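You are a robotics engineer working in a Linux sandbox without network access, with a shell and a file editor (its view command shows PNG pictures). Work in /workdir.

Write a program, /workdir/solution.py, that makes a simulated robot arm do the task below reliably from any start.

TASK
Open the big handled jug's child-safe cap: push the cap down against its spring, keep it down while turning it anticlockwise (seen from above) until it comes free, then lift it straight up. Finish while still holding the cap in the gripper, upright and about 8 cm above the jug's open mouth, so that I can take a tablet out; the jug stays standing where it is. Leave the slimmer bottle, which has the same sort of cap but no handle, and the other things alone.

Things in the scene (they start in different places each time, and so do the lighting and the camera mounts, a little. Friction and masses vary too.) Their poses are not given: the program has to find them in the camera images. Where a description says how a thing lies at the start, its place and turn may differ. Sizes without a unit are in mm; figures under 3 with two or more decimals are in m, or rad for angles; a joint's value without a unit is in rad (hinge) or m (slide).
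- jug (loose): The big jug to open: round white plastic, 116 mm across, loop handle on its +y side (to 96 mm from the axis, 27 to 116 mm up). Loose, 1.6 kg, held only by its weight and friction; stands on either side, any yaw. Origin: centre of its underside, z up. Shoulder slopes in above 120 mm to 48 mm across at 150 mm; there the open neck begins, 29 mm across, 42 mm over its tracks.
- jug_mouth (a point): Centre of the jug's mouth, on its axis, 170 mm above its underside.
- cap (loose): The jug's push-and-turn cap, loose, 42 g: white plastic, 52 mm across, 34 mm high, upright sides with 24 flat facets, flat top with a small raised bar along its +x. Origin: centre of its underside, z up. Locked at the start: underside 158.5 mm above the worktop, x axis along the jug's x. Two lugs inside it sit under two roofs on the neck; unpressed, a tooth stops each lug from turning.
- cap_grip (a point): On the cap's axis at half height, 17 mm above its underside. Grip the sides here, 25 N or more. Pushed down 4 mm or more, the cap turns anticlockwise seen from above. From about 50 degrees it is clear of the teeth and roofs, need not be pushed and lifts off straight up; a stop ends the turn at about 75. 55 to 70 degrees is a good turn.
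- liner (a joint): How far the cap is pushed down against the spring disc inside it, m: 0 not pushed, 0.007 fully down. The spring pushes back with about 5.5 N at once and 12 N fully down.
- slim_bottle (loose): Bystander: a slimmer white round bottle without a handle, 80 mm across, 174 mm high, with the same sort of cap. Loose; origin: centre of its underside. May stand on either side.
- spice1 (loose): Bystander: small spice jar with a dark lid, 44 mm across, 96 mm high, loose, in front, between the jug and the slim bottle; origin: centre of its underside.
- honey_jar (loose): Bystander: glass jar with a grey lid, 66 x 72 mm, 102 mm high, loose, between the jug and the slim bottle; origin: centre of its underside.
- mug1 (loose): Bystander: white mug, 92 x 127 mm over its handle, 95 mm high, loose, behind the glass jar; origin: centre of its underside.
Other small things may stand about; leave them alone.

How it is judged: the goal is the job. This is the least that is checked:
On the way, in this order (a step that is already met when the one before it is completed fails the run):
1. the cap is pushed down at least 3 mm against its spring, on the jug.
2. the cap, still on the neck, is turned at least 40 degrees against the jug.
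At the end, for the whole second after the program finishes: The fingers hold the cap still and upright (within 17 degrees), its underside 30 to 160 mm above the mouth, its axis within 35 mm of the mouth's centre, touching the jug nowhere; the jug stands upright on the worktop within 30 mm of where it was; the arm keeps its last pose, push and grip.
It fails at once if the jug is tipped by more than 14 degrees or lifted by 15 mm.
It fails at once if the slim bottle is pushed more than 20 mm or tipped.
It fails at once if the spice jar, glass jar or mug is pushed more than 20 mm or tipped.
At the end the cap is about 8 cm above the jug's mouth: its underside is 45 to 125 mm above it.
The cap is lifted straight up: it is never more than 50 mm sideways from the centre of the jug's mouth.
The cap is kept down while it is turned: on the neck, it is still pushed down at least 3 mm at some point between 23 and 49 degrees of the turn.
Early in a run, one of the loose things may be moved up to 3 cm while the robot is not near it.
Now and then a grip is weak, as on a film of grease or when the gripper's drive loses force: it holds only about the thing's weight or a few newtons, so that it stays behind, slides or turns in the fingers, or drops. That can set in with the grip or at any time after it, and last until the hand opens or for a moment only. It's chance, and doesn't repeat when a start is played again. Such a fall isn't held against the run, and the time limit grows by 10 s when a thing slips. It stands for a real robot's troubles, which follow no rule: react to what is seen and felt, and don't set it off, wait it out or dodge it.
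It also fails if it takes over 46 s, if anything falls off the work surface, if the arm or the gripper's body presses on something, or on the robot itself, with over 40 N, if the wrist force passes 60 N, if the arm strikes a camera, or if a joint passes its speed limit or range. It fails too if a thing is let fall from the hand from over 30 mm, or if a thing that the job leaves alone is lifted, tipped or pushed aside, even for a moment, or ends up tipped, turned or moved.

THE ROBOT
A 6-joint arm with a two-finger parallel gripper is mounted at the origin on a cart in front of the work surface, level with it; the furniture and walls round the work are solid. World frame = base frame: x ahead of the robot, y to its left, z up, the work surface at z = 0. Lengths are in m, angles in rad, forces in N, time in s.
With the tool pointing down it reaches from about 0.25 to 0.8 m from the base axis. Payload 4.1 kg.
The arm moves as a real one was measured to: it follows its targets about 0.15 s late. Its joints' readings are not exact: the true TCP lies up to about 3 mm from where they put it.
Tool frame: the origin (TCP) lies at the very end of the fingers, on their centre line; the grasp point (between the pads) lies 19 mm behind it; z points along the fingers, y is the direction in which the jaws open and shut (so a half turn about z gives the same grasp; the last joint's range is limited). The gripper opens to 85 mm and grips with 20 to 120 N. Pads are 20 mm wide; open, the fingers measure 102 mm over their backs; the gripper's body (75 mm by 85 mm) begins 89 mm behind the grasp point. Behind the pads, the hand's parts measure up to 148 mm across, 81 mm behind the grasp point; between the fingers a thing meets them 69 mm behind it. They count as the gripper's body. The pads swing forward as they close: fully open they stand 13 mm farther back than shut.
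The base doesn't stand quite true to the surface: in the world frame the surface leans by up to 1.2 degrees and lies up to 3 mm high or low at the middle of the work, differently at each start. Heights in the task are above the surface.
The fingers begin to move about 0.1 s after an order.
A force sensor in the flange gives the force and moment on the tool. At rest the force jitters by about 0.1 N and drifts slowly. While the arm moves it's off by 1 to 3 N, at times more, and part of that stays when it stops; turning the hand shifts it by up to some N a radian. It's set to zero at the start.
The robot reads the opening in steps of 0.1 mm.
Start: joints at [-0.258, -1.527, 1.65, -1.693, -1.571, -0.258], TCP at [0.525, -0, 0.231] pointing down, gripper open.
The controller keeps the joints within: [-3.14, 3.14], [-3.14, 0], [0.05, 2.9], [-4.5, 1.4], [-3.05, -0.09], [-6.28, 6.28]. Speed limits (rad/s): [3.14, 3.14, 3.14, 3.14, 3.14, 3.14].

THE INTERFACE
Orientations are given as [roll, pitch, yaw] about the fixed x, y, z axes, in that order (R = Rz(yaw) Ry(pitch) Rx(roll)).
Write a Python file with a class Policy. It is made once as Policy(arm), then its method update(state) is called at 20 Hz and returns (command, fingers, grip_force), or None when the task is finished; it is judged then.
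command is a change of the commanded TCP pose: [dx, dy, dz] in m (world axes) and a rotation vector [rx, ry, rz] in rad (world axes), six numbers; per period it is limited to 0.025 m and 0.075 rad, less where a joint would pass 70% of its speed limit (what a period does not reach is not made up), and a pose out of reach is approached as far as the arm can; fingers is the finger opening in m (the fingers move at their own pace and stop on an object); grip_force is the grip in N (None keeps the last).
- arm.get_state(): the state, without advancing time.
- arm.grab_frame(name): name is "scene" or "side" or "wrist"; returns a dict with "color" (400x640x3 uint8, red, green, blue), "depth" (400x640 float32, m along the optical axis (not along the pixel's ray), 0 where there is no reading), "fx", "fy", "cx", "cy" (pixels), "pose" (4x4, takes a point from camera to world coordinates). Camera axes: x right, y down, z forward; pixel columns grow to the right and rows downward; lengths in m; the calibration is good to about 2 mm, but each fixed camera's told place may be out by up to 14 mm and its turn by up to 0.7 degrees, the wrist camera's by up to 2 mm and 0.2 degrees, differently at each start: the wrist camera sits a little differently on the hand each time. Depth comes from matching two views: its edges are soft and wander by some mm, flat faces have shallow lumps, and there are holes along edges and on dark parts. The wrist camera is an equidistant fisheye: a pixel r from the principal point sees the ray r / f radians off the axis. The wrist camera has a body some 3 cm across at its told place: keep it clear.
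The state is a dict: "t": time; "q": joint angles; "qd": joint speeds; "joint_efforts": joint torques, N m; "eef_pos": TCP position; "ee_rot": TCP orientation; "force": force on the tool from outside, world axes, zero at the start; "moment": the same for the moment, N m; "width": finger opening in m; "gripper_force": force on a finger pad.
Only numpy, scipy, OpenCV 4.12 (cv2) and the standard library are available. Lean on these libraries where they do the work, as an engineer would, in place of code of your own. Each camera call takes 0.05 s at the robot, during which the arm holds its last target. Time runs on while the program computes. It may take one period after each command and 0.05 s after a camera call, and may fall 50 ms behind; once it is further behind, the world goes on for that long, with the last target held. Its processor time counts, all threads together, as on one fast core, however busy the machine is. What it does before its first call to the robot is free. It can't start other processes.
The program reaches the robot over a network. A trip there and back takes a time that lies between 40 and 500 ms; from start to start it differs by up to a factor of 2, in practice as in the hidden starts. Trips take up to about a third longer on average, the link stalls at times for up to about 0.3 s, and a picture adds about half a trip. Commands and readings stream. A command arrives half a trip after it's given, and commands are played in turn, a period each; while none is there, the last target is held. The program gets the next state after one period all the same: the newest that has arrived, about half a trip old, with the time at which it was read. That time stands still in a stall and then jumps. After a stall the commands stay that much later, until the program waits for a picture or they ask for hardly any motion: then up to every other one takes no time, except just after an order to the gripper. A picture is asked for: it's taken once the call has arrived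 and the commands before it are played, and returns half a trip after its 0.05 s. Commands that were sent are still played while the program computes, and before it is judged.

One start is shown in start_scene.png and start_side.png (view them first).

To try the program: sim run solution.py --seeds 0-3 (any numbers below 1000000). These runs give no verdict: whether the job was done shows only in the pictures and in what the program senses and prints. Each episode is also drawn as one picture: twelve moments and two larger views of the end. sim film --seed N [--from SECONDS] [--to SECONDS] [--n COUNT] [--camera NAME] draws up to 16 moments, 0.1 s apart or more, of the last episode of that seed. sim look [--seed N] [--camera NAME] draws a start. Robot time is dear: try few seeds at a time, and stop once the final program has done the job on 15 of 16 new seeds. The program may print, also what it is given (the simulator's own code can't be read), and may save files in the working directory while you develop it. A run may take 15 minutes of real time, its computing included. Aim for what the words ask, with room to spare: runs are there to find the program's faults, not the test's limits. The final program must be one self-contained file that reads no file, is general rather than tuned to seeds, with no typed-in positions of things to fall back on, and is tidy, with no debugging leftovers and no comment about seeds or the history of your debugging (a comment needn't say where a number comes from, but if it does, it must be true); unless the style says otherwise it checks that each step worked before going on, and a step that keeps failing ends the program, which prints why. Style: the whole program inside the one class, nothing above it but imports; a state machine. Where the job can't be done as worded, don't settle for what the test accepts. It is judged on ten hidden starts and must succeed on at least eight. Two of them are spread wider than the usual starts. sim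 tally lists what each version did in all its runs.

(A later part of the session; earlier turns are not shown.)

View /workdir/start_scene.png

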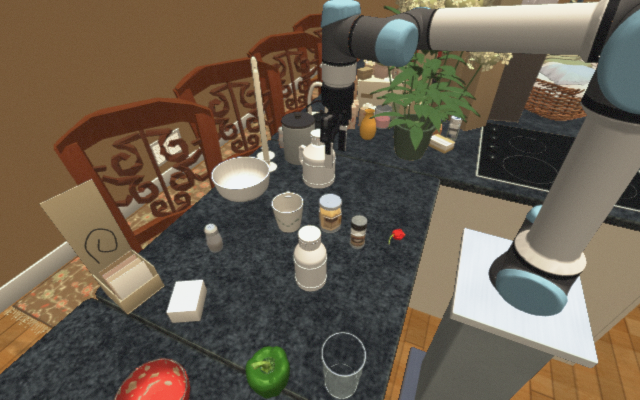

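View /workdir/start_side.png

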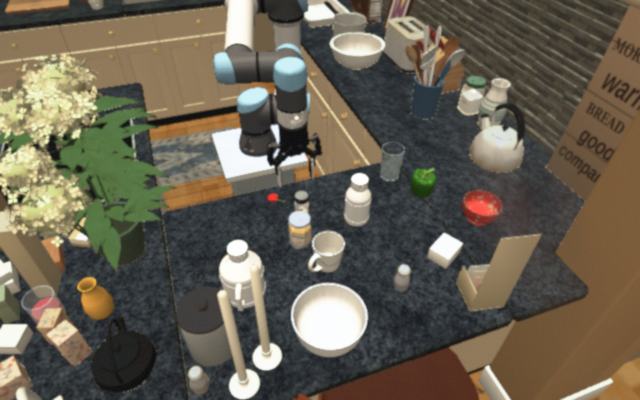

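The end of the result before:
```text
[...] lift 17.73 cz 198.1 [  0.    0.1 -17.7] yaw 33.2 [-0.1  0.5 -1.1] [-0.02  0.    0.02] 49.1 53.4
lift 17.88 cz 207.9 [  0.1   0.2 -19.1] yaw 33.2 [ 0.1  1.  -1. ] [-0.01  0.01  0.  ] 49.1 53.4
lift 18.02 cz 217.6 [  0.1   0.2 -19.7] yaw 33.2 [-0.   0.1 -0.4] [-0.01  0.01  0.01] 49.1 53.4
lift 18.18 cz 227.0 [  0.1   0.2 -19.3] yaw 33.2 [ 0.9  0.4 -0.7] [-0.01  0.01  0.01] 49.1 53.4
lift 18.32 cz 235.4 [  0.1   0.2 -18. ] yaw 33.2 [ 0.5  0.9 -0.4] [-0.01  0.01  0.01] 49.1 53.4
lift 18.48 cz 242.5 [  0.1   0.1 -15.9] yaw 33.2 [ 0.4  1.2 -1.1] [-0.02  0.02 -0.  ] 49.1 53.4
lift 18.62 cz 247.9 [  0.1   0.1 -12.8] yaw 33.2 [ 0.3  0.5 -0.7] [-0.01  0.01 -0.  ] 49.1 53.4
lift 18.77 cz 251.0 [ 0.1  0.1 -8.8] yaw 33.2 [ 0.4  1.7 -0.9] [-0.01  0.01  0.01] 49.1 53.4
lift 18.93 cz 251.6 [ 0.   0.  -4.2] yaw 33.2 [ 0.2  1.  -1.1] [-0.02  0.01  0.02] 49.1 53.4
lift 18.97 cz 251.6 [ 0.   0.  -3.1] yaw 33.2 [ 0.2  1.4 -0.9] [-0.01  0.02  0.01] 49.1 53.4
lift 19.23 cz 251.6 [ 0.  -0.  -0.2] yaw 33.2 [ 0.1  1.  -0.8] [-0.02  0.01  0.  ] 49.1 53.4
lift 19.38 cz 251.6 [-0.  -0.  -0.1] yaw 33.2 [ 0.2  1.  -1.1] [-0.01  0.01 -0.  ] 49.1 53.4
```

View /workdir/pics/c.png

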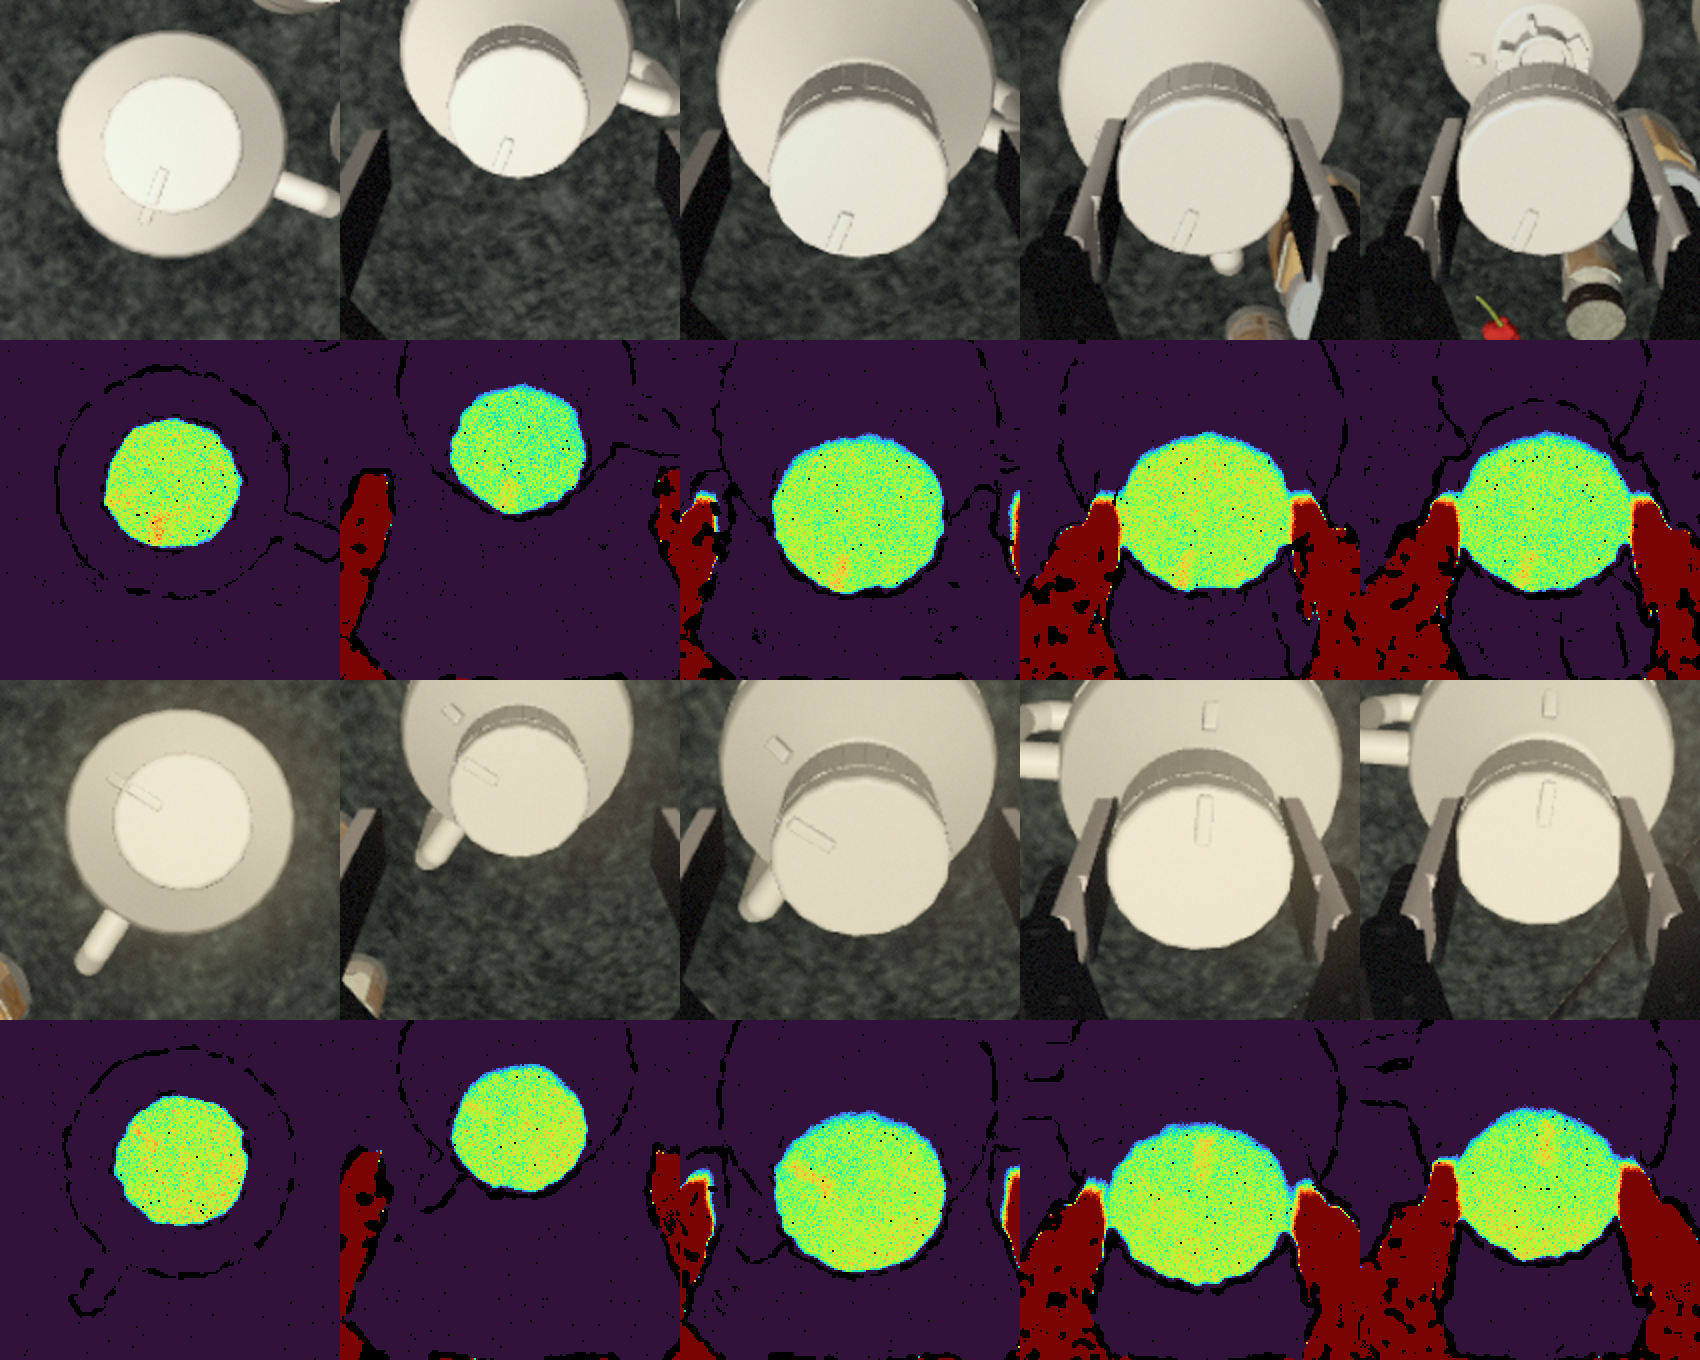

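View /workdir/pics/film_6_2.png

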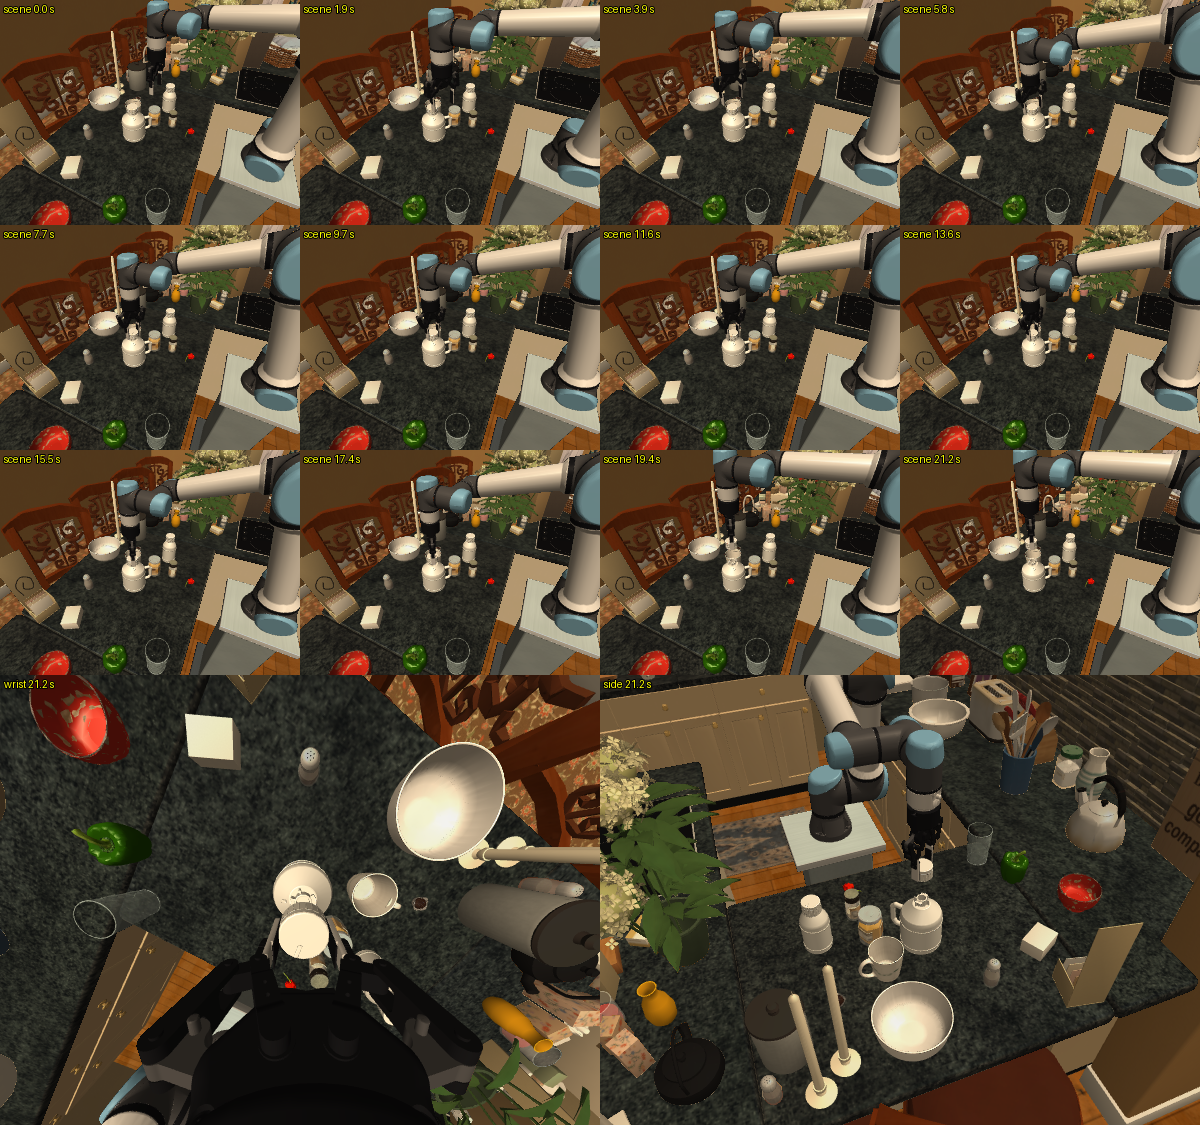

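```bash
cd /workdir; cat > solution.py <<'E'
from collections import Counter, deque
from types import SimpleNamespace

import cv2
import numpy as np
from scipy import ndimage, optimize
from scipy.spatial.transform import Rotation


class Policy:
    """Opens the jug's push-and-turn cap and holds it above the mouth.

    A state machine. Each state is a method that is called once a period and
    returns the next state, or None to stay:

        survey > inspect > hover > descend > grip > push > check_push > turn
               > ease > unseat > lift > hold > done

    A slipping grip or a jam leads (through put_back, if the cap is off the
    neck) to release, and from there to inspect, which measures afresh how far
    the job has got. Units are m, rad, N and s.
    """

    # The jug and its cap.
    JUG_RADIUS = 0.058
    SHOULDER_TOP_RADIUS = 0.024
    SHOULDER_BOTTOM = 0.120
    SHOULDER_TOP = 0.150
    HANDLE_TOP = 0.116
    MOUTH_HEIGHT = 0.170
    CAP_RADIUS = 0.026
    CAP_HEIGHT = 0.034
    CAP_TOP = 0.1925
    FACET = np.radians(15)

    # The job.
    CLEARANCE = 0.050           # TCP above the cap's top while travelling
    HOVER = 0.020               # TCP above the cap's top for the last look
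    GRIP_DEPTH = 0.034          # TCP below the cap's top when gripping
    PUSH = 0.0064
    PUSH_ENOUGH = 0.0045
    TURN = np.radians(63)
    TURN_ENOUGH = np.radians(55)
    TRIAL_LIFT = 0.004
    FINAL_GAP = 0.080           # from the mouth to the cap's underside
    OPEN = 0.085
    GRIP_FORCE = 50.0

    # Motion; speeds are peak values.
    PERIOD = 0.05
    FAST, STEADY, SLOW, CREEP = 0.25, 0.08, 0.03, 0.012
    FAST_TURN, SLOW_TURN = 1.0, 0.65
    LOOKOUTS = ((0, 0, 0), (0, 0, 0.12), (0.08, 0, 0.12), (-0.10, 0, 0.12))  # from the start pose

    # What counts as trouble.
    BUMP_FORCE = 8.0
    BOTTOM_FORCE = 18.0
    SPRING_FORCE = 5.5
    SPRING_LOSS = 3.0
    SNAG_FORCE = 6.0
    JAM_MOMENT = 0.35
    SLIP = 0.0025
    TILT = np.radians(6)
    MAX_TRIES = 5

    def __init__(self, arm):
        self.arm = arm
        self.now = arm.get_state()
        self.home = np.array(self.now["eef_pos"])
        self.pos = self.home.copy()             # commanded TCP pose
        self.rot = Rotation.from_euler("xyz", self.now["ee_rot"])
        self.path = deque()                     # poses still to be commanded
        self.fingers = self.OPEN
        self.wrenches = deque(maxlen=3)         # the latest force and moment readings
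        self.tare = np.zeros(6)
        self.idle = 0                           # periods since the last order
        self.stale = 0                          # periods without a new reading

        self.rays = None
        self.camera_offset = None               # wrist camera in the tool frame
        self.up = np.array([0.0, 0.0, 1.0])     # the worktop's normal
        self.jug = None                         # centre of the jug's underside
        self.jug_yaw = None
        self.cap = None                         # the cap as last seen
        self.rest_height = None                 # height of the untouched cap's top
        self.freed = False                      # the cap has been seen to come off

        self.state = self._survey
        self.entering = True
        self.tries = Counter([self.state])
        self.trouble = ""

    def update(self, state):
        self.stale = self.stale + 1 if state["t"] <= self.now["t"] else 0
        self.now = state
        if self.stale > 1:                      # the link stalls: don't move blind
            return np.zeros(6), self.fingers, self.GRIP_FORCE
        self.wrenches.append(np.r_[state["force"], state["moment"]])

        following = self.state()
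        self.entering = following is not None
        if self.entering:
            self._switch(following)
        elif self.idle * self.PERIOD > 4.0:
            self._switch(self._give_up("the arm does not come to rest at its target"))
        if self.state == self._done:
            return None
        return self._next_command(), self.fingers, self.GRIP_FORCE

    def _switch(self, following):
        self.tries[following] += 1
        if self.tries[following] > self.MAX_TRIES:
            following = self._give_up(f"still failing after {self.MAX_TRIES} tries: {self.trouble}")
        self.state = following
        self.path.clear()
        self.idle = 0

    def _recover(self, following, trouble):
        self.trouble = trouble
        print(f"{self.now['t']:.1f} s, {self.state.__name__[1:]}: {trouble}")
        return following

    def _give_up(self, why):
        return self._recover(self._done, f"giving up, {why}")

    # ------------------------------------------------------------------ states

    def _survey(self):
        """Find the jug, trying one lookout after another."""
        if self.entering:
            lookout = self.LOOKOUTS[(self.tries[self._survey] - 1) % len(self.LOOKOUTS)]
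            self._move(self.home + lookout, self.FAST, self._hand_rotation(0.0, self.up))
        if not self._settled():
            return None
        view = self._look()
        self.up = view.up
        self.jug = self._find_jug(view)
        if self.jug is None:
            return self._recover(self._survey, "the jug is not in view")
        return self._inspect

    def _inspect(self):
        """From straight above, measure the jug, its handle and the cap."""
        if self.entering:
            rot = self._hand_rotation(-self.TURN / 2, self.up)
            above = self.jug + self.up * (self.CAP_TOP + self.CLEARANCE)
            rise = (above - self.pos) @ self.up
            if rise > self.CLEARANCE - self.HOVER:
                self._move(self.pos + self.up * rise, self.FAST)
            self._move(above - rot.apply(self.camera_offset * [1, 1, 0]), self.FAST, rot)
        if not self._settled():
            return None
        view = self._look()
        self.up = view.up
        self.jug = self._find_jug(view)
        self.jug_yaw = None if self.jug is None else self._find_jug_yaw(view)
        if self.jug_yaw is None:
            return self._recover(self._survey, "no jug with a handle is under the camera")
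        self.cap = self._find_cap(view, self.jug + self.up * self.CAP_TOP)
        if self.cap is None:
            return self._recover(self._inspect, "the cap is not to be seen on the jug")
        return self._hover

    def _hover(self):
        """Line the pads up with two facets and check that the cap is still there."""
        if self.entering:
            yaw = self.cap.yaw + self.FACET * round((-self.TURN / 2 - self.cap.yaw) / self.FACET)
            axis = self.cap.axis if self.cap.tilt > self.TILT / 2 else self.up
            self._move(self.cap.top + axis * self.HOVER, self.FAST, self._hand_rotation(yaw, axis))
        if not self._settled():
            return None
        cap = self._find_cap(self._look(), self.cap.top)
        if cap is None or np.linalg.norm(cap.top - self.cap.top) > 0.004:
            return self._recover(self._inspect, "the cap has moved")
        self.cap = cap
        if not self.tries[self._grip]:
            self.rest_height = cap.height
        return self._descend

    def _descend(self):
        """Lower the open fingers round the cap."""
        if self.entering:
            self._zero_load()
            self._move(self.cap.top + self.rot.apply([0, 0, self.GRIP_DEPTH]), self.STEADY)
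        if np.linalg.norm(self._load()[:3]) > self.BUMP_FORCE:
            return self._recover(self._inspect, "the fingers bumped into something")
        return self._grip if self._settled() else None

    def _grip(self):
        """Close the fingers on the cap's sides."""
        if self.entering:
            self._zero_load()
            self.fingers = 0.0
        if self._gripping():
            return self._unseat if self.freed else self._push
        if self.idle * self.PERIOD > 1.8:
            return self._recover(self._release, "the fingers got no firm grip")
        return None

    def _push(self):
        """Push the cap down, to just short of the end of the spring's travel."""
        if self.entering:
            self._move(self.pos - self.up * min(self.PUSH - self._pushed(), self.PUSH), self.CREEP)
        if self._load()[2] > self.BOTTOM_FORCE or not self._gripping() or not self.path:
            return self._check_push
        return None

    def _check_push(self):
        """See and feel that the cap is held down."""
        if not self._settled():
            return None
        if not self._see_held_cap(self._look()) or not self._gripping():
            return self._recover(self._release, "the grip has gone weak")
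        if self._pushed() < self.PUSH_ENOUGH or self._slip() > self.SLIP:
            return self._recover(self._release, "the cap is not held down")
        return self._turn

    def _turn(self):
        """Turn the cap anticlockwise while the spring is felt to push back."""
        if self.entering:
            self._zero_load()
            rest = Rotation.from_rotvec(self.up * (self.TURN - self._turned()))
            self._move(self.pos, self.CREEP, rest * self.rot, self.SLOW_TURN)
        load = self._load()
        if abs(load[5]) > self.JAM_MOMENT:
            return self._recover(self._release, "the cap resists turning")
        if load[2] < -self.SPRING_LOSS or not self._gripping():
            return self._recover(self._check_push, "the push or the grip has slackened")
        return self._ease if self._settled() else None

    def _ease(self):
        """Let the spring back up and see that the cap has turned far enough."""
        if self.entering:
            self._move(self.pos + self.up * self._pushed(), self.SLOW)
        if not self._settled():
            return None
        if not self._holding(self._look()):
            return self._recover(self._release, "the cap has slipped")
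        if self._turned() < self.TURN_ENOUGH:
            return self._recover(self._release, "the cap has not turned far enough")
        return self._unseat

    def _unseat(self):
        """Lift a little: the cap must come along, and the jug must not."""
        if self.entering:
            self._move(self.pos + self.up * self.TRIAL_LIFT, self.CREEP)
        return None

    def _done(self):
        return None

    # -------------------------------------------------------------- perception

    def _look(self):
        """Take a wrist picture; add each pixel's place and height above the worktop."""
        view = SimpleNamespace(**self.arm.grab_frame("wrist"))
        if self.rays is None:
            rows, cols = np.indices(view.depth.shape)
            x, y = (cols - view.cx) / view.fx, (rows - view.cy) / view.fy
            angle = np.maximum(np.hypot(x, y), 1e-9)
            spread = np.tan(angle) / angle
            self.rays = np.dstack([x * spread, y * spread, np.ones_like(x)]).astype(np.float32)
            self.camera_offset = self.rot.inv().apply(view.pose[:3, 3] - self.pos)
        depth = np.where(view.depth > 0, view.depth, np.nan)
        view.points = cv2.transform(self.rays * depth[..., None], view.pose[:3])
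        sample = view.points[::4, ::4]
        near = np.linalg.norm(sample[..., :2] - view.pose[:2, 3], axis=2) < 0.3
        centre, view.up = self._fit_plane(sample[near & (abs(sample[..., 2]) < 0.02)])
        view.height = cv2.transform(view.points, np.r_[view.up, -centre @ view.up][None])
        return view

    @staticmethod
    def _fit_plane(points):
        """A point on the plane through most of the points, and its upward normal."""
        kept = points = points.astype(float)
        for _ in range(6):
            centre = kept.mean(axis=0)
            normal = np.linalg.eigh(np.cov(kept.T))[1][:, 0]
            distance = abs((points - centre) @ normal)
            kept = points[distance <= 3.5 * np.median(distance)]
        return centre, normal * np.sign(normal[2])

    @staticmethod
    def _slice(view, low, high):
        """The points between two heights: where they stand over the worktop, and how high."""
        chosen = (view.height > low) & (view.height < high)
        heights = view.height[chosen]
        return view.points[chosen] - np.outer(heights, view.up), heights

    def _find_jug(self, view):
        """The centre of the jug's underside, from the cone of its shoulder; or None."""
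        feet, heights = self._slice(view, self.SHOULDER_BOTTOM + 0.003, self.SHOULDER_TOP - 0.005)
        radii = np.interp(heights, [self.SHOULDER_BOTTOM, self.SHOULDER_TOP],
                          [self.JUG_RADIUS, self.SHOULDER_TOP_RADIUS])

        def misfit(centre, chosen):
            return np.linalg.norm(feet[chosen, :2] - centre, axis=1) - radii[chosen]

        tall = (view.height > self.MOUTH_HEIGHT - 0.01) & (view.height < self.CAP_TOP + 0.03)
        _, labels, stats, _ = cv2.connectedComponentsWithStats(tall.astype(np.uint8))
        best, best_cover = None, 0.3
        for label in 1 + np.flatnonzero(stats[1:, cv2.CC_STAT_AREA] > 200):
            blob = labels == label
            guess = np.median(view.points[blob] - np.outer(view.height[blob], view.up), axis=0)
            near = np.flatnonzero(np.linalg.norm(feet - guess, axis=1) < self.JUG_RADIUS + 0.015)[::3]
            if len(near) < 100:
                continue
            fit = optimize.least_squares(misfit, guess[:2], args=(near,), loss="cauchy",
                                         f_scale=0.002, max_nfev=20)
            # Only the jug has a shoulder this wide over much of a full circle.
            rim = feet[near[(abs(fit.fun) < 0.003) & (radii[near] > 0.045)], :2] - fit.x
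            sectors = np.histogram(np.arctan2(rim[:, 1], rim[:, 0]), 24, (-np.pi, np.pi))[0]
            cover = np.mean(sectors >= 3) * np.mean(abs(fit.fun) < 0.003)
            if cover > best_cover:
                best, best_cover = np.r_[fit.x, guess[2]], cover
        return best

    def _find_jug_yaw(self, view):
        """The direction of the jug's x axis, from the top of its handle; or None."""
        feet, _ = self._slice(view, self.HANDLE_TOP - 0.010, self.HANDLE_TOP + 0.004)
        offsets = (feet - self.jug) @ [1, 1j, 0]
        offsets = offsets[(abs(offsets) > self.JUG_RADIUS + 0.008) & (abs(offsets) < 0.096)]
        if len(offsets) < 20:
            return None
        offsets = offsets[abs(np.angle(offsets / offsets.mean())) < 0.3]
        return np.angle(offsets.mean()) - np.pi / 2 if len(offsets) >= 20 else None

    def _find_cap(self, view, guess):
        """Measure the cap whose top's centre is near the guess; or None."""
        offsets = view.points - guess.astype(np.float32)
        core = (np.hypot(offsets[..., 0], offsets[..., 1]) < 0.017) & (abs(offsets[..., 2]) < 0.035)
        if core.sum() < 300:
            return None
        centre, axis = self._fit_plane(view.points[core])
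        if axis[2] < 0.8:
            return None

        # Redraw the picture on the plane of the cap's top, to scale.
        cell, half = 0.0005, 90
        plane = self._lean(axis)
        y, x = np.mgrid[-half:half + 1, -half:half + 1] * cell
        grid = centre + plane.apply(np.c_[x.ravel(), y.ravel(), np.zeros(x.size)])
        pixels = self._project(view, grid).reshape(*x.shape, 2)
        relief = (cv2.remap(view.points, pixels, None, cv2.INTER_NEAREST) - centre) @ axis
        grey = cv2.remap(view.color, pixels, None, cv2.INTER_LINEAR).mean(axis=2)
        edges = np.sqrt(ndimage.gaussian_gradient_magnitude(grey, 0.7))
        flat = abs(relief) < 0.003

        # Depth gives the disc roughly, and its outline in colour gives it exactly.
        radius = np.hypot(x, y)
        disc = (radius < self.CAP_RADIUS).astype(float)
        ring = np.exp(-((radius - self.CAP_RADIUS) / cell) ** 2)
        filled = cv2.filter2D(flat.astype(float), -1, disc / disc.sum(), borderType=cv2.BORDER_CONSTANT)
        if filled.max() < 0.75:
            return None
        outline = cv2.filter2D(edges, -1, ring, borderType=cv2.BORDER_CONSTANT)
        spot = np.argmax(outline * (filled > filled.max() - 0.04))
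        row, col = np.unravel_index(spot, x.shape)
        top = grid[spot]
        height = np.median(view.height[core] + (top - view.points[core]) @ view.up)
        yaw = self._find_bar(edges, np.where(flat, relief, 0.0), (float(col), float(row)), cell)
        return SimpleNamespace(top=top, height=height, axis=axis, yaw=yaw,
                               tilt=np.arccos(min(axis @ view.up, 1.0)))

    def _find_bar(self, edges, relief, centre, cell):
        """The direction of the bar on the cap's top, by its outline and its height."""
        reach, score = round(self.CAP_RADIUS / cell), np.zeros(360)
        for image in (edges, relief):
            polar = cv2.warpPolar(image, (reach, 360), centre, reach,
                                  cv2.INTER_LINEAR | cv2.WARP_FILL_OUTLIERS)
            spokes = polar[:, round(0.011 / cell):round(0.021 / cell)].mean(axis=1)
            spokes = ndimage.gaussian_filter1d(spokes, 8, mode="wrap")
            spokes -= ndimage.median_filter(spokes, 91, mode="wrap")
            score += spokes / (np.percentile(abs(spokes), 75) + 1e-9)
        return np.radians(np.argmax(score))

    @staticmethod
    def _project(view, points):
        """The pixels at which the fisheye camera sees the points."""
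        local = (points - view.pose[:3, 3]) @ view.pose[:3, :3]
        off_axis = np.maximum(np.hypot(local[:, 0], local[:, 1]), 1e-9)
        angles = local[:, :2] * (np.arctan2(off_axis, local[:, 2]) / off_axis)[:, None]
        return (angles * [view.fx, view.fy] + [view.cx, view.cy]).astype(np.float32)

    @staticmethod
    def _lean(axis):
        """The smallest rotation that takes the world's z axis to the given axis."""
        return Rotation.align_vectors([axis], [[0, 0, 1]])[0]
E
cat > off.py <<'E'
import pickle,glob,time,numpy as np,cv2
from solution import Policy
np.set_printoptions(suppress=True,precision=1)
class Arm:
    def get_state(s): return s.st
    def grab_frame(s,n): return {k:v for k,v in s.f.items() if k!='st'}
a=Arm(); ims=[]
def one(p,name):
    t=time.process_time(); v=p._look(); t1=time.process_time(); j=p._find_jug(v); t2=time.process_time()
    if j is None: print(name,'no jug'); return
    p.jug=j; y=p._find_jug_yaw(v); g=j+v.up*p.CAP_TOP
    if name in('end',): g=a.f['st']['eef_pos']+v.up*.033
    c=p._find_cap(v,g); t3=time.process_time()
    print(name,j*1e3,'jyaw',y and round(np.degrees(y)%360,1), c and ((c.top-g)*1e3,c.top*1e3,'h %.1f yaw %.0f tilt %.1f'%(c.height*1e3,np.degrees(c.yaw),np.degrees(c.tilt))),'ms %d %d %d'%((t1-t)*1e3,(t2-t1)*1e3,(t3-t2)*1e3))
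    if c and name in('over','down','turned'):
        y,x=np.mgrid[-250:250,-250:250]*.00013; cs,sn=np.cos(c.yaw),np.sin(c.yaw)
        px=p._project(v,c.top+np.c_[(cs*x-sn*y).ravel(),(sn*x+cs*y).ravel(),0*x.ravel()]).reshape(500,500,2)
        im=cv2.remap(v.color,px,None,cv2.INTER_CUBIC)
        for k in range(24): cv2.circle(im,(int(250+212*np.cos(k*np.pi/12)),int(250+212*np.sin(k*np.pi/12))),2,(0,0,255),-1)
        cv2.line(im,(250,250),(500,250),(0,0,255)); ims.append(im)
for fn in sorted(glob.glob('data/start*')):
    d=pickle.load(open(fn,'rb')); a.st=d['state']; a.f=d['wrist']; one(Policy(a),fn)
for fn in sorted(glob.glob('data/ex*')):
    fr,log=pickle.load(open(fn,'rb')); a.st=log[0][2]; p=Policy(a)
    for k in fr:
        if k not in('scene','side'): a.f=fr[k]; one(p,k)
cv2.imwrite('pics/r.png',np.vstack([np.hstack(ims[:3]),np.hstack(ims[3:6])]))
E
python3 off.py
```

View /workdir/pics/r.png

```text
data/start_257116.pkl [593.8 106.2   0.2] jyaw 135.1 (array([ 1.4, -4.7, -0.2]), array([594.6,  99.8, 192.5]), 'h 192.3 yaw 132 tilt 0.8') ms 24 30 78
data/start_257969.pkl [ 525.7 -232.2   -5. ] jyaw 246.1 (array([1.6, 3.3, 0.9]), array([ 523.8, -229.6,  188.4]), 'h 193.5 yaw 241 tilt 0.8') ms 63 126 77
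data/start_267031.pkl [485.2  77.3   2.9] jyaw 257.0 None ms 53 120 46
data/start_297784.pkl [ 622.3 -224.7    1.9] jyaw 25.2 (array([-0.7,  6. , -0.7]), array([ 625. , -217.9,  193.6]), 'h 191.7 yaw 29 tilt 0.9') ms 32 110 60
start [593.4 105.8   0.1] jyaw 135.4 (array([ 1.6, -4.8, -0.2]), array([594.5,  99.4, 192.4]), 'h 192.3 yaw 131 tilt 0.4') ms 61 93 67
over no jug
hover [591.4 105.3   0.9] jyaw 135.9 (array([ 4.8, -2.1, -0.3]), array([595.6, 101.5, 193.2]), 'h 192.2 yaw 135 tilt 0.8') ms 28 34 76
down [591.8 106.1   0.8] jyaw 137.7 (array([ 5. , -2.8, -0.3]), array([596.1, 101.5, 193.1]), 'h 192.2 yaw 135 tilt 0.5') ms 17 81 79
grip [591.6 105.8   0.7] jyaw 136.3 (array([ 4.5, -3.3, -0.6]), array([595.5, 100.9, 192.7]), 'h 191.9 yaw 135 tilt 0.3') ms 26 49 77
pushed [591.3 105.6   0.7] jyaw 136.4 (array([ 5.1, -3.3, -7.3]), array([595.8, 100.6, 185.9]), 'h 185.2 yaw 135 tilt 0.4') ms 29 49 64
turned [593.5 100.3   0.7] jyaw 132.4 (array([ 4.5,  2.3, -7.3]), array([597.1, 100.9, 185.9]), 'h 185.2 yaw 193 tilt 0.4') ms 28 31 65
end [593.7  99.8   1. ] jyaw None (array([ 2.5, -1.2, -1. ]), array([596.5, 100.4, 283.6]), 'h 282.7 yaw 194 tilt 0.4') ms 12 46 65
start [ 622.4 -224.8    2. ] jyaw 25.4 (array([-1.2,  6. , -0.8]), array([ 624.7, -217.9,  193.6]), 'h 191.6 yaw 28 tilt 1.2') ms 47 109 64
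over no jug
hover [ 617.2 -218.5    1.6] jyaw 24.7 (array([ 5.3, -2.8, -0.8]), array([ 626. , -220.6,  193.3]), 'h 191.7 yaw 28 tilt 0.6') ms 17 126 65
down [ 617.3 -218.5    1.3] jyaw 24.4 (array([ 5.9, -3.3, -0.8]), array([ 626.7, -221.1,  193. ]), 'h 191.7 yaw 31 tilt 0.2') ms 16 173 65
grip [ 617.5 -218.3    1.3] jyaw None (array([ 5.4, -2.8, -0.8]), array([ 626.3, -220.4,  193. ]), 'h 191.6 yaw 26 tilt 0.2') ms 23 125 78
pushed [ 617.4 -218.4    1.3] jyaw None (array([ 5.5, -2.8, -0.5]), array([ 626.5, -220.5,  193.3]), 'h 191.9 yaw 26 tilt 1.0') ms 17 95 77
turned [ 617.1 -224.7    1.2] jyaw 22.5 (array([ 5.7,  5. , -0.7]), array([ 626.5, -218.7,  193. ]), 'h 191.7 yaw 33 tilt 0.5') ms 16 79 77
end no jug
Traceback (most recent call last):
  File "/workdir/off.py", line 27, in <module>
    cv2.imwrite('pics/r.png',np.vstack([np.hstack(ims[:3]),np.hstack(ims[3:6])]))
                             ~~~~~~~~~^^^^^^^^^^^^^^^^^^^^^^^^^^^^^^^^^^^^^^^^^^
ValueError: all the input array dimensions except for the concatenation axis must match exactly, but along dimension 1, the array at index 0 has size 1500 and the array at index 1 has size 500
```

```text
The path /workdir/pics/r.png does not exist. Please provide a valid path.
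```

```bash
cd /workdir; cat > prof.py <<'E'
import pickle,glob,numpy as np,cv2
from solution import Policy
class Arm:
    def get_state(s): return s.st
    def grab_frame(s,n): return {k:v for k,v in s.f.items() if k!='st'}
a=Arm(); ims=[]
for fn in sorted(glob.glob('data/ex*')):
    fr,log=pickle.load(open(fn,'rb')); a.st=log[0][2]; p=Policy(a)
    for k in ('start','over','grip'):
        a.f=fr[k]; v=p._look(); c=p._find_cap(v,fr['down']['st']['eef_pos']+v.up*.033)
        f,h=p._slice(v,.05,.21); r=np.linalg.norm(f-(c.top-v.up*c.height),axis=1); m=r<.11
        im=np.full((800,550,3),255,np.uint8); im[::50]=200; im[:,::50]=200
        im[((.21-h[m])*5000).astype(int).clip(0,799),(r[m]*5000).astype(int).clip(0,549)]=0
        cv2.polylines(im,[np.array([[r*5,(210-h)*5] for r,h in[(58,50),(58,120),(24,150),(26,158),(26,192),(0,192)]])],False,(0,0,255)); ims.append(im)
cv2.imwrite('pics/r.png',np.vstack([np.hstack(ims[:3]),np.hstack(ims[3:6])]))
E
python3 prof.py
```

View /workdir/pics/r.png

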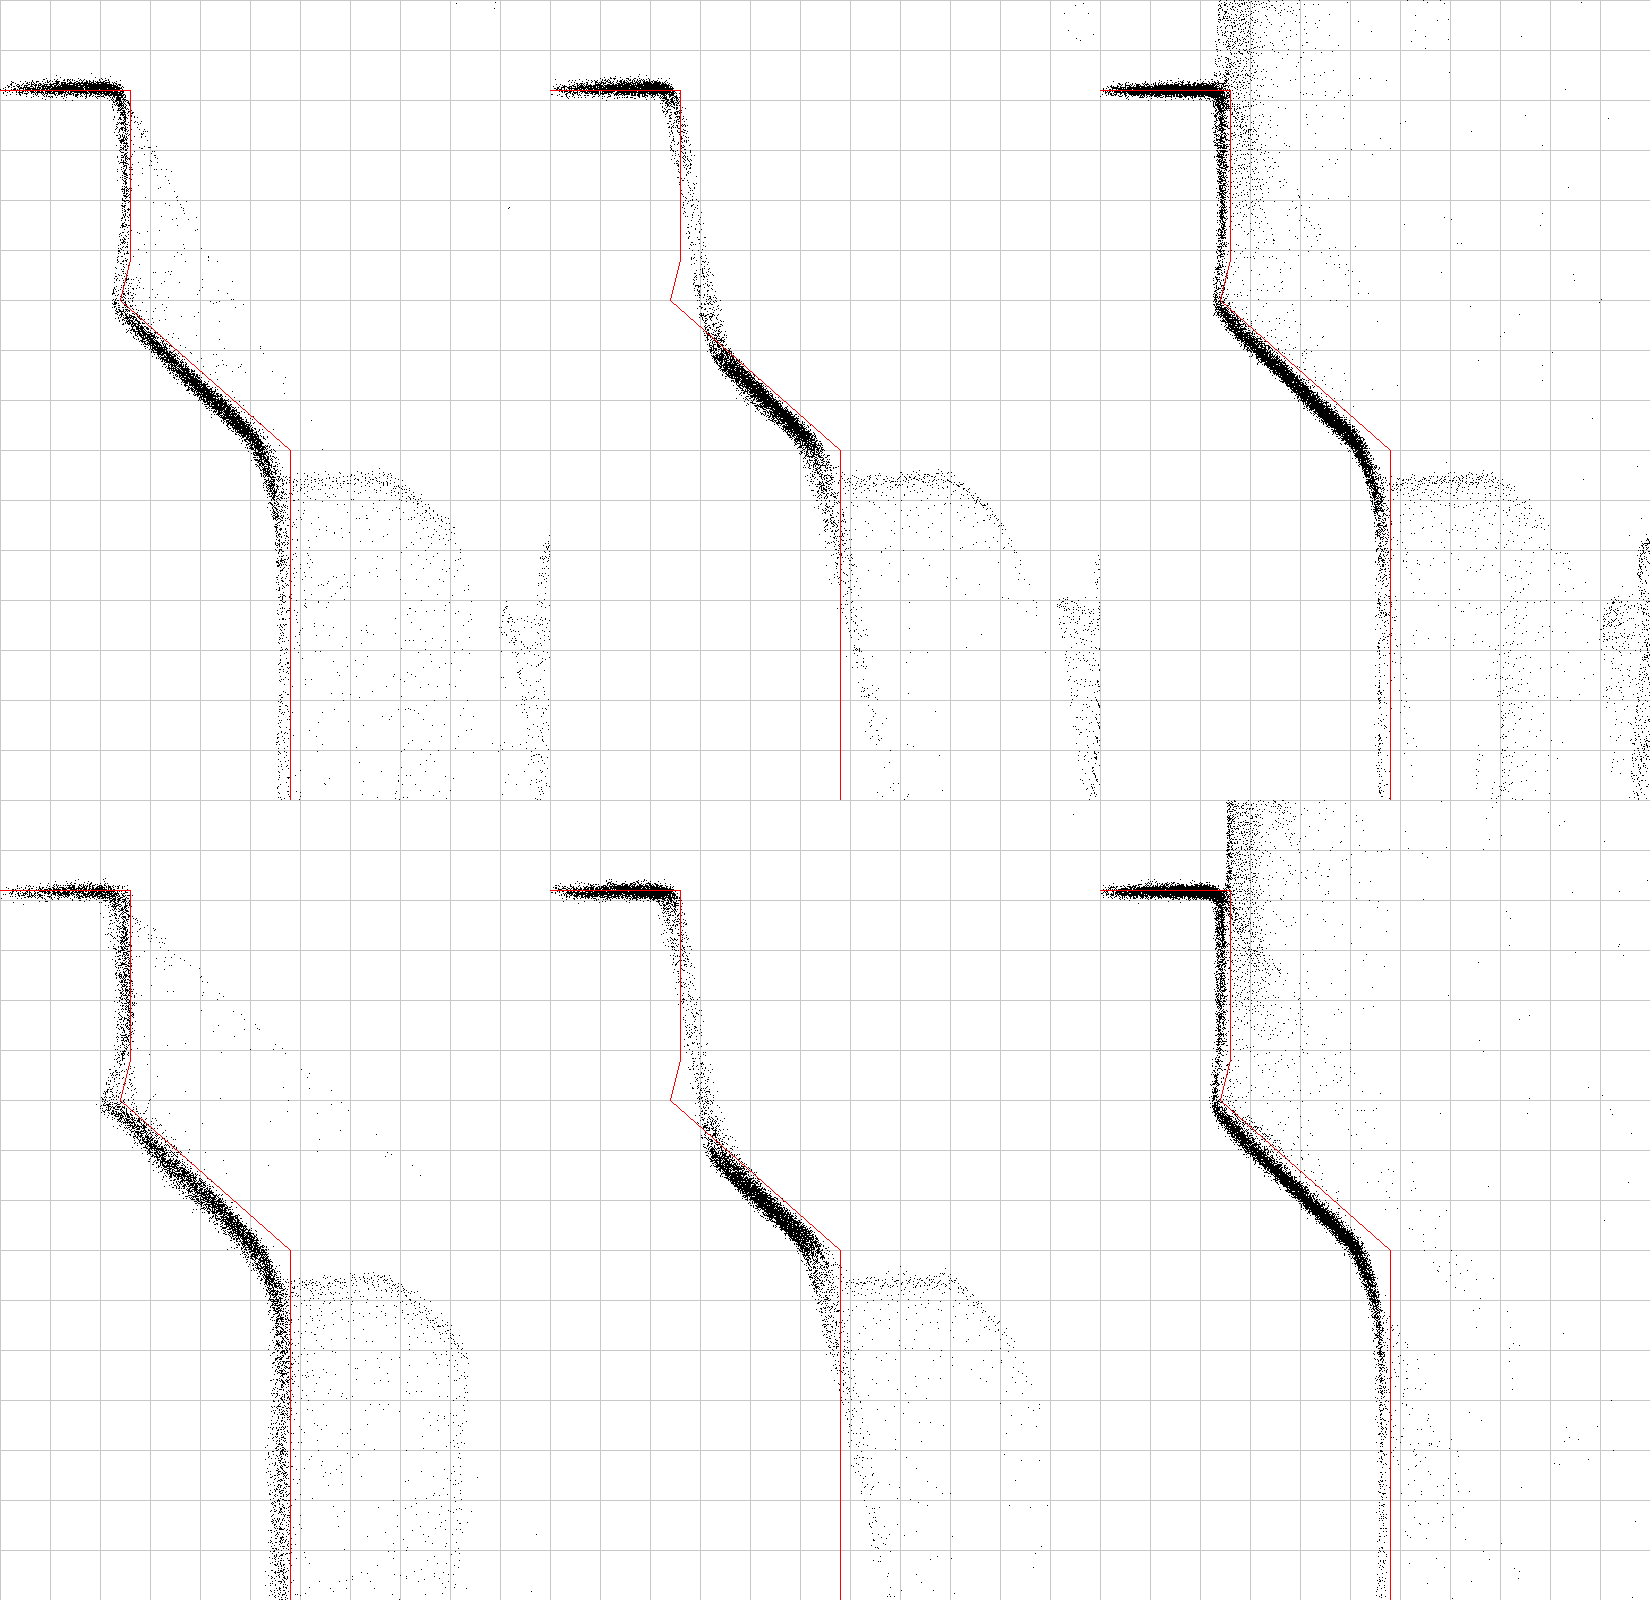

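```bash
cd /workdir; python3 - <<'E'
s=open('solution.py').read()
s=s.replace('''        def misfit(centre, chosen):
            return np.linalg.norm(feet[chosen, :2] - centre, axis=1) - radii[chosen]
''','''        def misfit(cone, chosen):
            centre, growth = cone[:2], cone[2]
            return np.linalg.norm(feet[chosen, :2] - centre, axis=1) - radii[chosen] - growth
''')
s=s.replace('''            fit = optimize.least_squares(misfit, guess[:2], args=(near,), loss="cauchy",
                                         f_scale=0.002, max_nfev=20)
''','''            fit = optimize.least_squares(misfit, [*guess[:2], 0.0], args=(near,), loss="cauchy",
                                         f_scale=0.002, x_scale=0.01, max_nfev=30)
            if abs(fit.x[2]) > 0.007:
                continue
''')
s=s.replace("0.045)], :2] - fit.x\n","0.045)], :2] - fit.x[:2]\n").replace("np.r_[fit.x, guess[2]]","np.r_[fit.x[:2], guess[2]]")
s=s.replace('''        ring = np.exp(-((radius - self.CAP_RADIUS) / cell) ** 2)
''','')
s=s.replace('''        outline = cv2.filter2D(edges, -1, ring, borderType=cv2.BORDER_CONSTANT)
''','''        rings = [np.exp(-((radius - self.CAP_RADIUS) / cell + inset) ** 2) for inset in range(5)]
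        outline = np.max([cv2.filter2D(edges, -1, ring) for ring in rings], axis=0)
''')
s=s.replace("radius = np.hypot(x, y)\n","radius = np.hypot(x, y)[35:-35, 35:-35]\n")
open('solution.py','w').write(s)
E
OMP_NUM_THREADS=1 OPENBLAS_NUM_THREADS=1 python3 off.py
```

View /workdir/pics/r.png

```text
data/start_257116.pkl [595.  101.9   0.2] jyaw 132.2 (array([ 0. ,  0.8, -0.2]), array([594.4, 101.1, 192.5]), 'h 192.3 yaw 136 tilt 0.6') ms 34 54 37
data/start_257969.pkl [ 526.4 -230.6   -5. ] jyaw 244.8 (array([1. , 1.9, 0.9]), array([ 523.9, -229.4,  188.4]), 'h 193.5 yaw 241 tilt 0.6') ms 16 50 31
data/start_267031.pkl [487.9  75.9   2.9] jyaw 257.5 None ms 14 30 10
data/start_297784.pkl [ 622.  -220.2    1.9] jyaw 26.6 (array([-0.6,  1.3, -0.7]), array([ 624.9, -218.1,  193.6]), 'h 191.7 yaw 29 tilt 0.9') ms 12 34 23
start [594.8 101.9   0.1] jyaw 132.6 (array([ 0.1,  0.7, -0.2]), array([594.4, 101. , 192.4]), 'h 192.3 yaw 135 tilt 0.3') ms 15 33 24
over [594.9 104.2   1. ] jyaw 132.0 (array([ 0.1, -0.1, -0.3]), array([594.3, 102.3, 193.2]), 'h 192.2 yaw 135 tilt 0.5') ms 5 13 23
hover [594.8 103.9   0.9] jyaw 133.4 (array([ 0.3, -0.1, -0.2]), array([594.4, 102.1, 193.2]), 'h 192.3 yaw 134 tilt 0.9') ms 4 11 23
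down [595.2 104.1   0.8] jyaw 134.8 (array([ 0.4,  0.2, -0.2]), array([595. , 102.6, 193.1]), 'h 192.3 yaw 134 tilt 0.4') ms 4 26 23
grip [594.9 104.    0.7] jyaw 133.6 (array([ 0.1, -1.2, -0.6]), array([594.3, 101.1, 192.7]), 'h 191.9 yaw 132 tilt 0.3') ms 5 12 23
pushed [594.8 104.    0.7] jyaw 133.6 (array([ 0.5, -1.3, -7.3]), array([594.7, 101. , 185.9]), 'h 185.2 yaw 133 tilt 0.2') ms 4 13 23
turned [596.8 102.2   0.7] jyaw 131.8 (array([ 0.4,  0.8, -7.3]), array([596.3, 101.3, 185.9]), 'h 185.2 yaw 196 tilt 0.3') ms 4 9 23
end [596.8 101.5   1. ] jyaw None (array([ 1.5, -0.7, -0.9]), array([595.5, 100.9, 283.6]), 'h 282.7 yaw 197 tilt 0.4') ms 4 13 24
start [ 621.9 -220.3    2. ] jyaw 26.7 (array([-0.5,  0.9, -0.8]), array([ 624.9, -218.5,  193.6]), 'h 191.6 yaw 30 tilt 0.9') ms 10 33 24
over [ 620.8 -220.5    1.6] jyaw 27.7 (array([-0. , -0. , -0.8]), array([ 624.3, -219.9,  193.2]), 'h 191.7 yaw 31 tilt 0.5') ms 5 39 24
hover [ 621.5 -220.7    1.6] jyaw 26.9 (array([-0.2, -0.2, -0.8]), array([ 624.8, -220.2,  193.3]), 'h 191.7 yaw 25 tilt 0.5') ms 5 45 25
down [ 621.2 -220.7    1.3] jyaw 26.5 (array([ 0.4, -0.8, -0.7]), array([ 625.1, -220.7,  193. ]), 'h 191.7 yaw 27 tilt 0.2') ms 5 57 25
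grip [ 621.4 -220.9    1.3] jyaw None (array([ 0.4,  0.2, -0.8]), array([ 625.3, -219.9,  193. ]), 'h 191.6 yaw 23 tilt 0.4') ms 5 39 25
pushed [ 621.6 -220.9    1.3] jyaw None (array([ 0.4,  0.1, -0.5]), array([ 625.5, -220.2,  193.3]), 'h 191.9 yaw 23 tilt 0.8') ms 5 34 25
turned [ 621.2 -221.7    1.2] jyaw 26.3 (array([ 0.5,  1.4, -0.7]), array([ 625.4, -219.4,  193. ]), 'h 191.7 yaw 33 tilt 0.4') ms 5 25 26
end no jug
```

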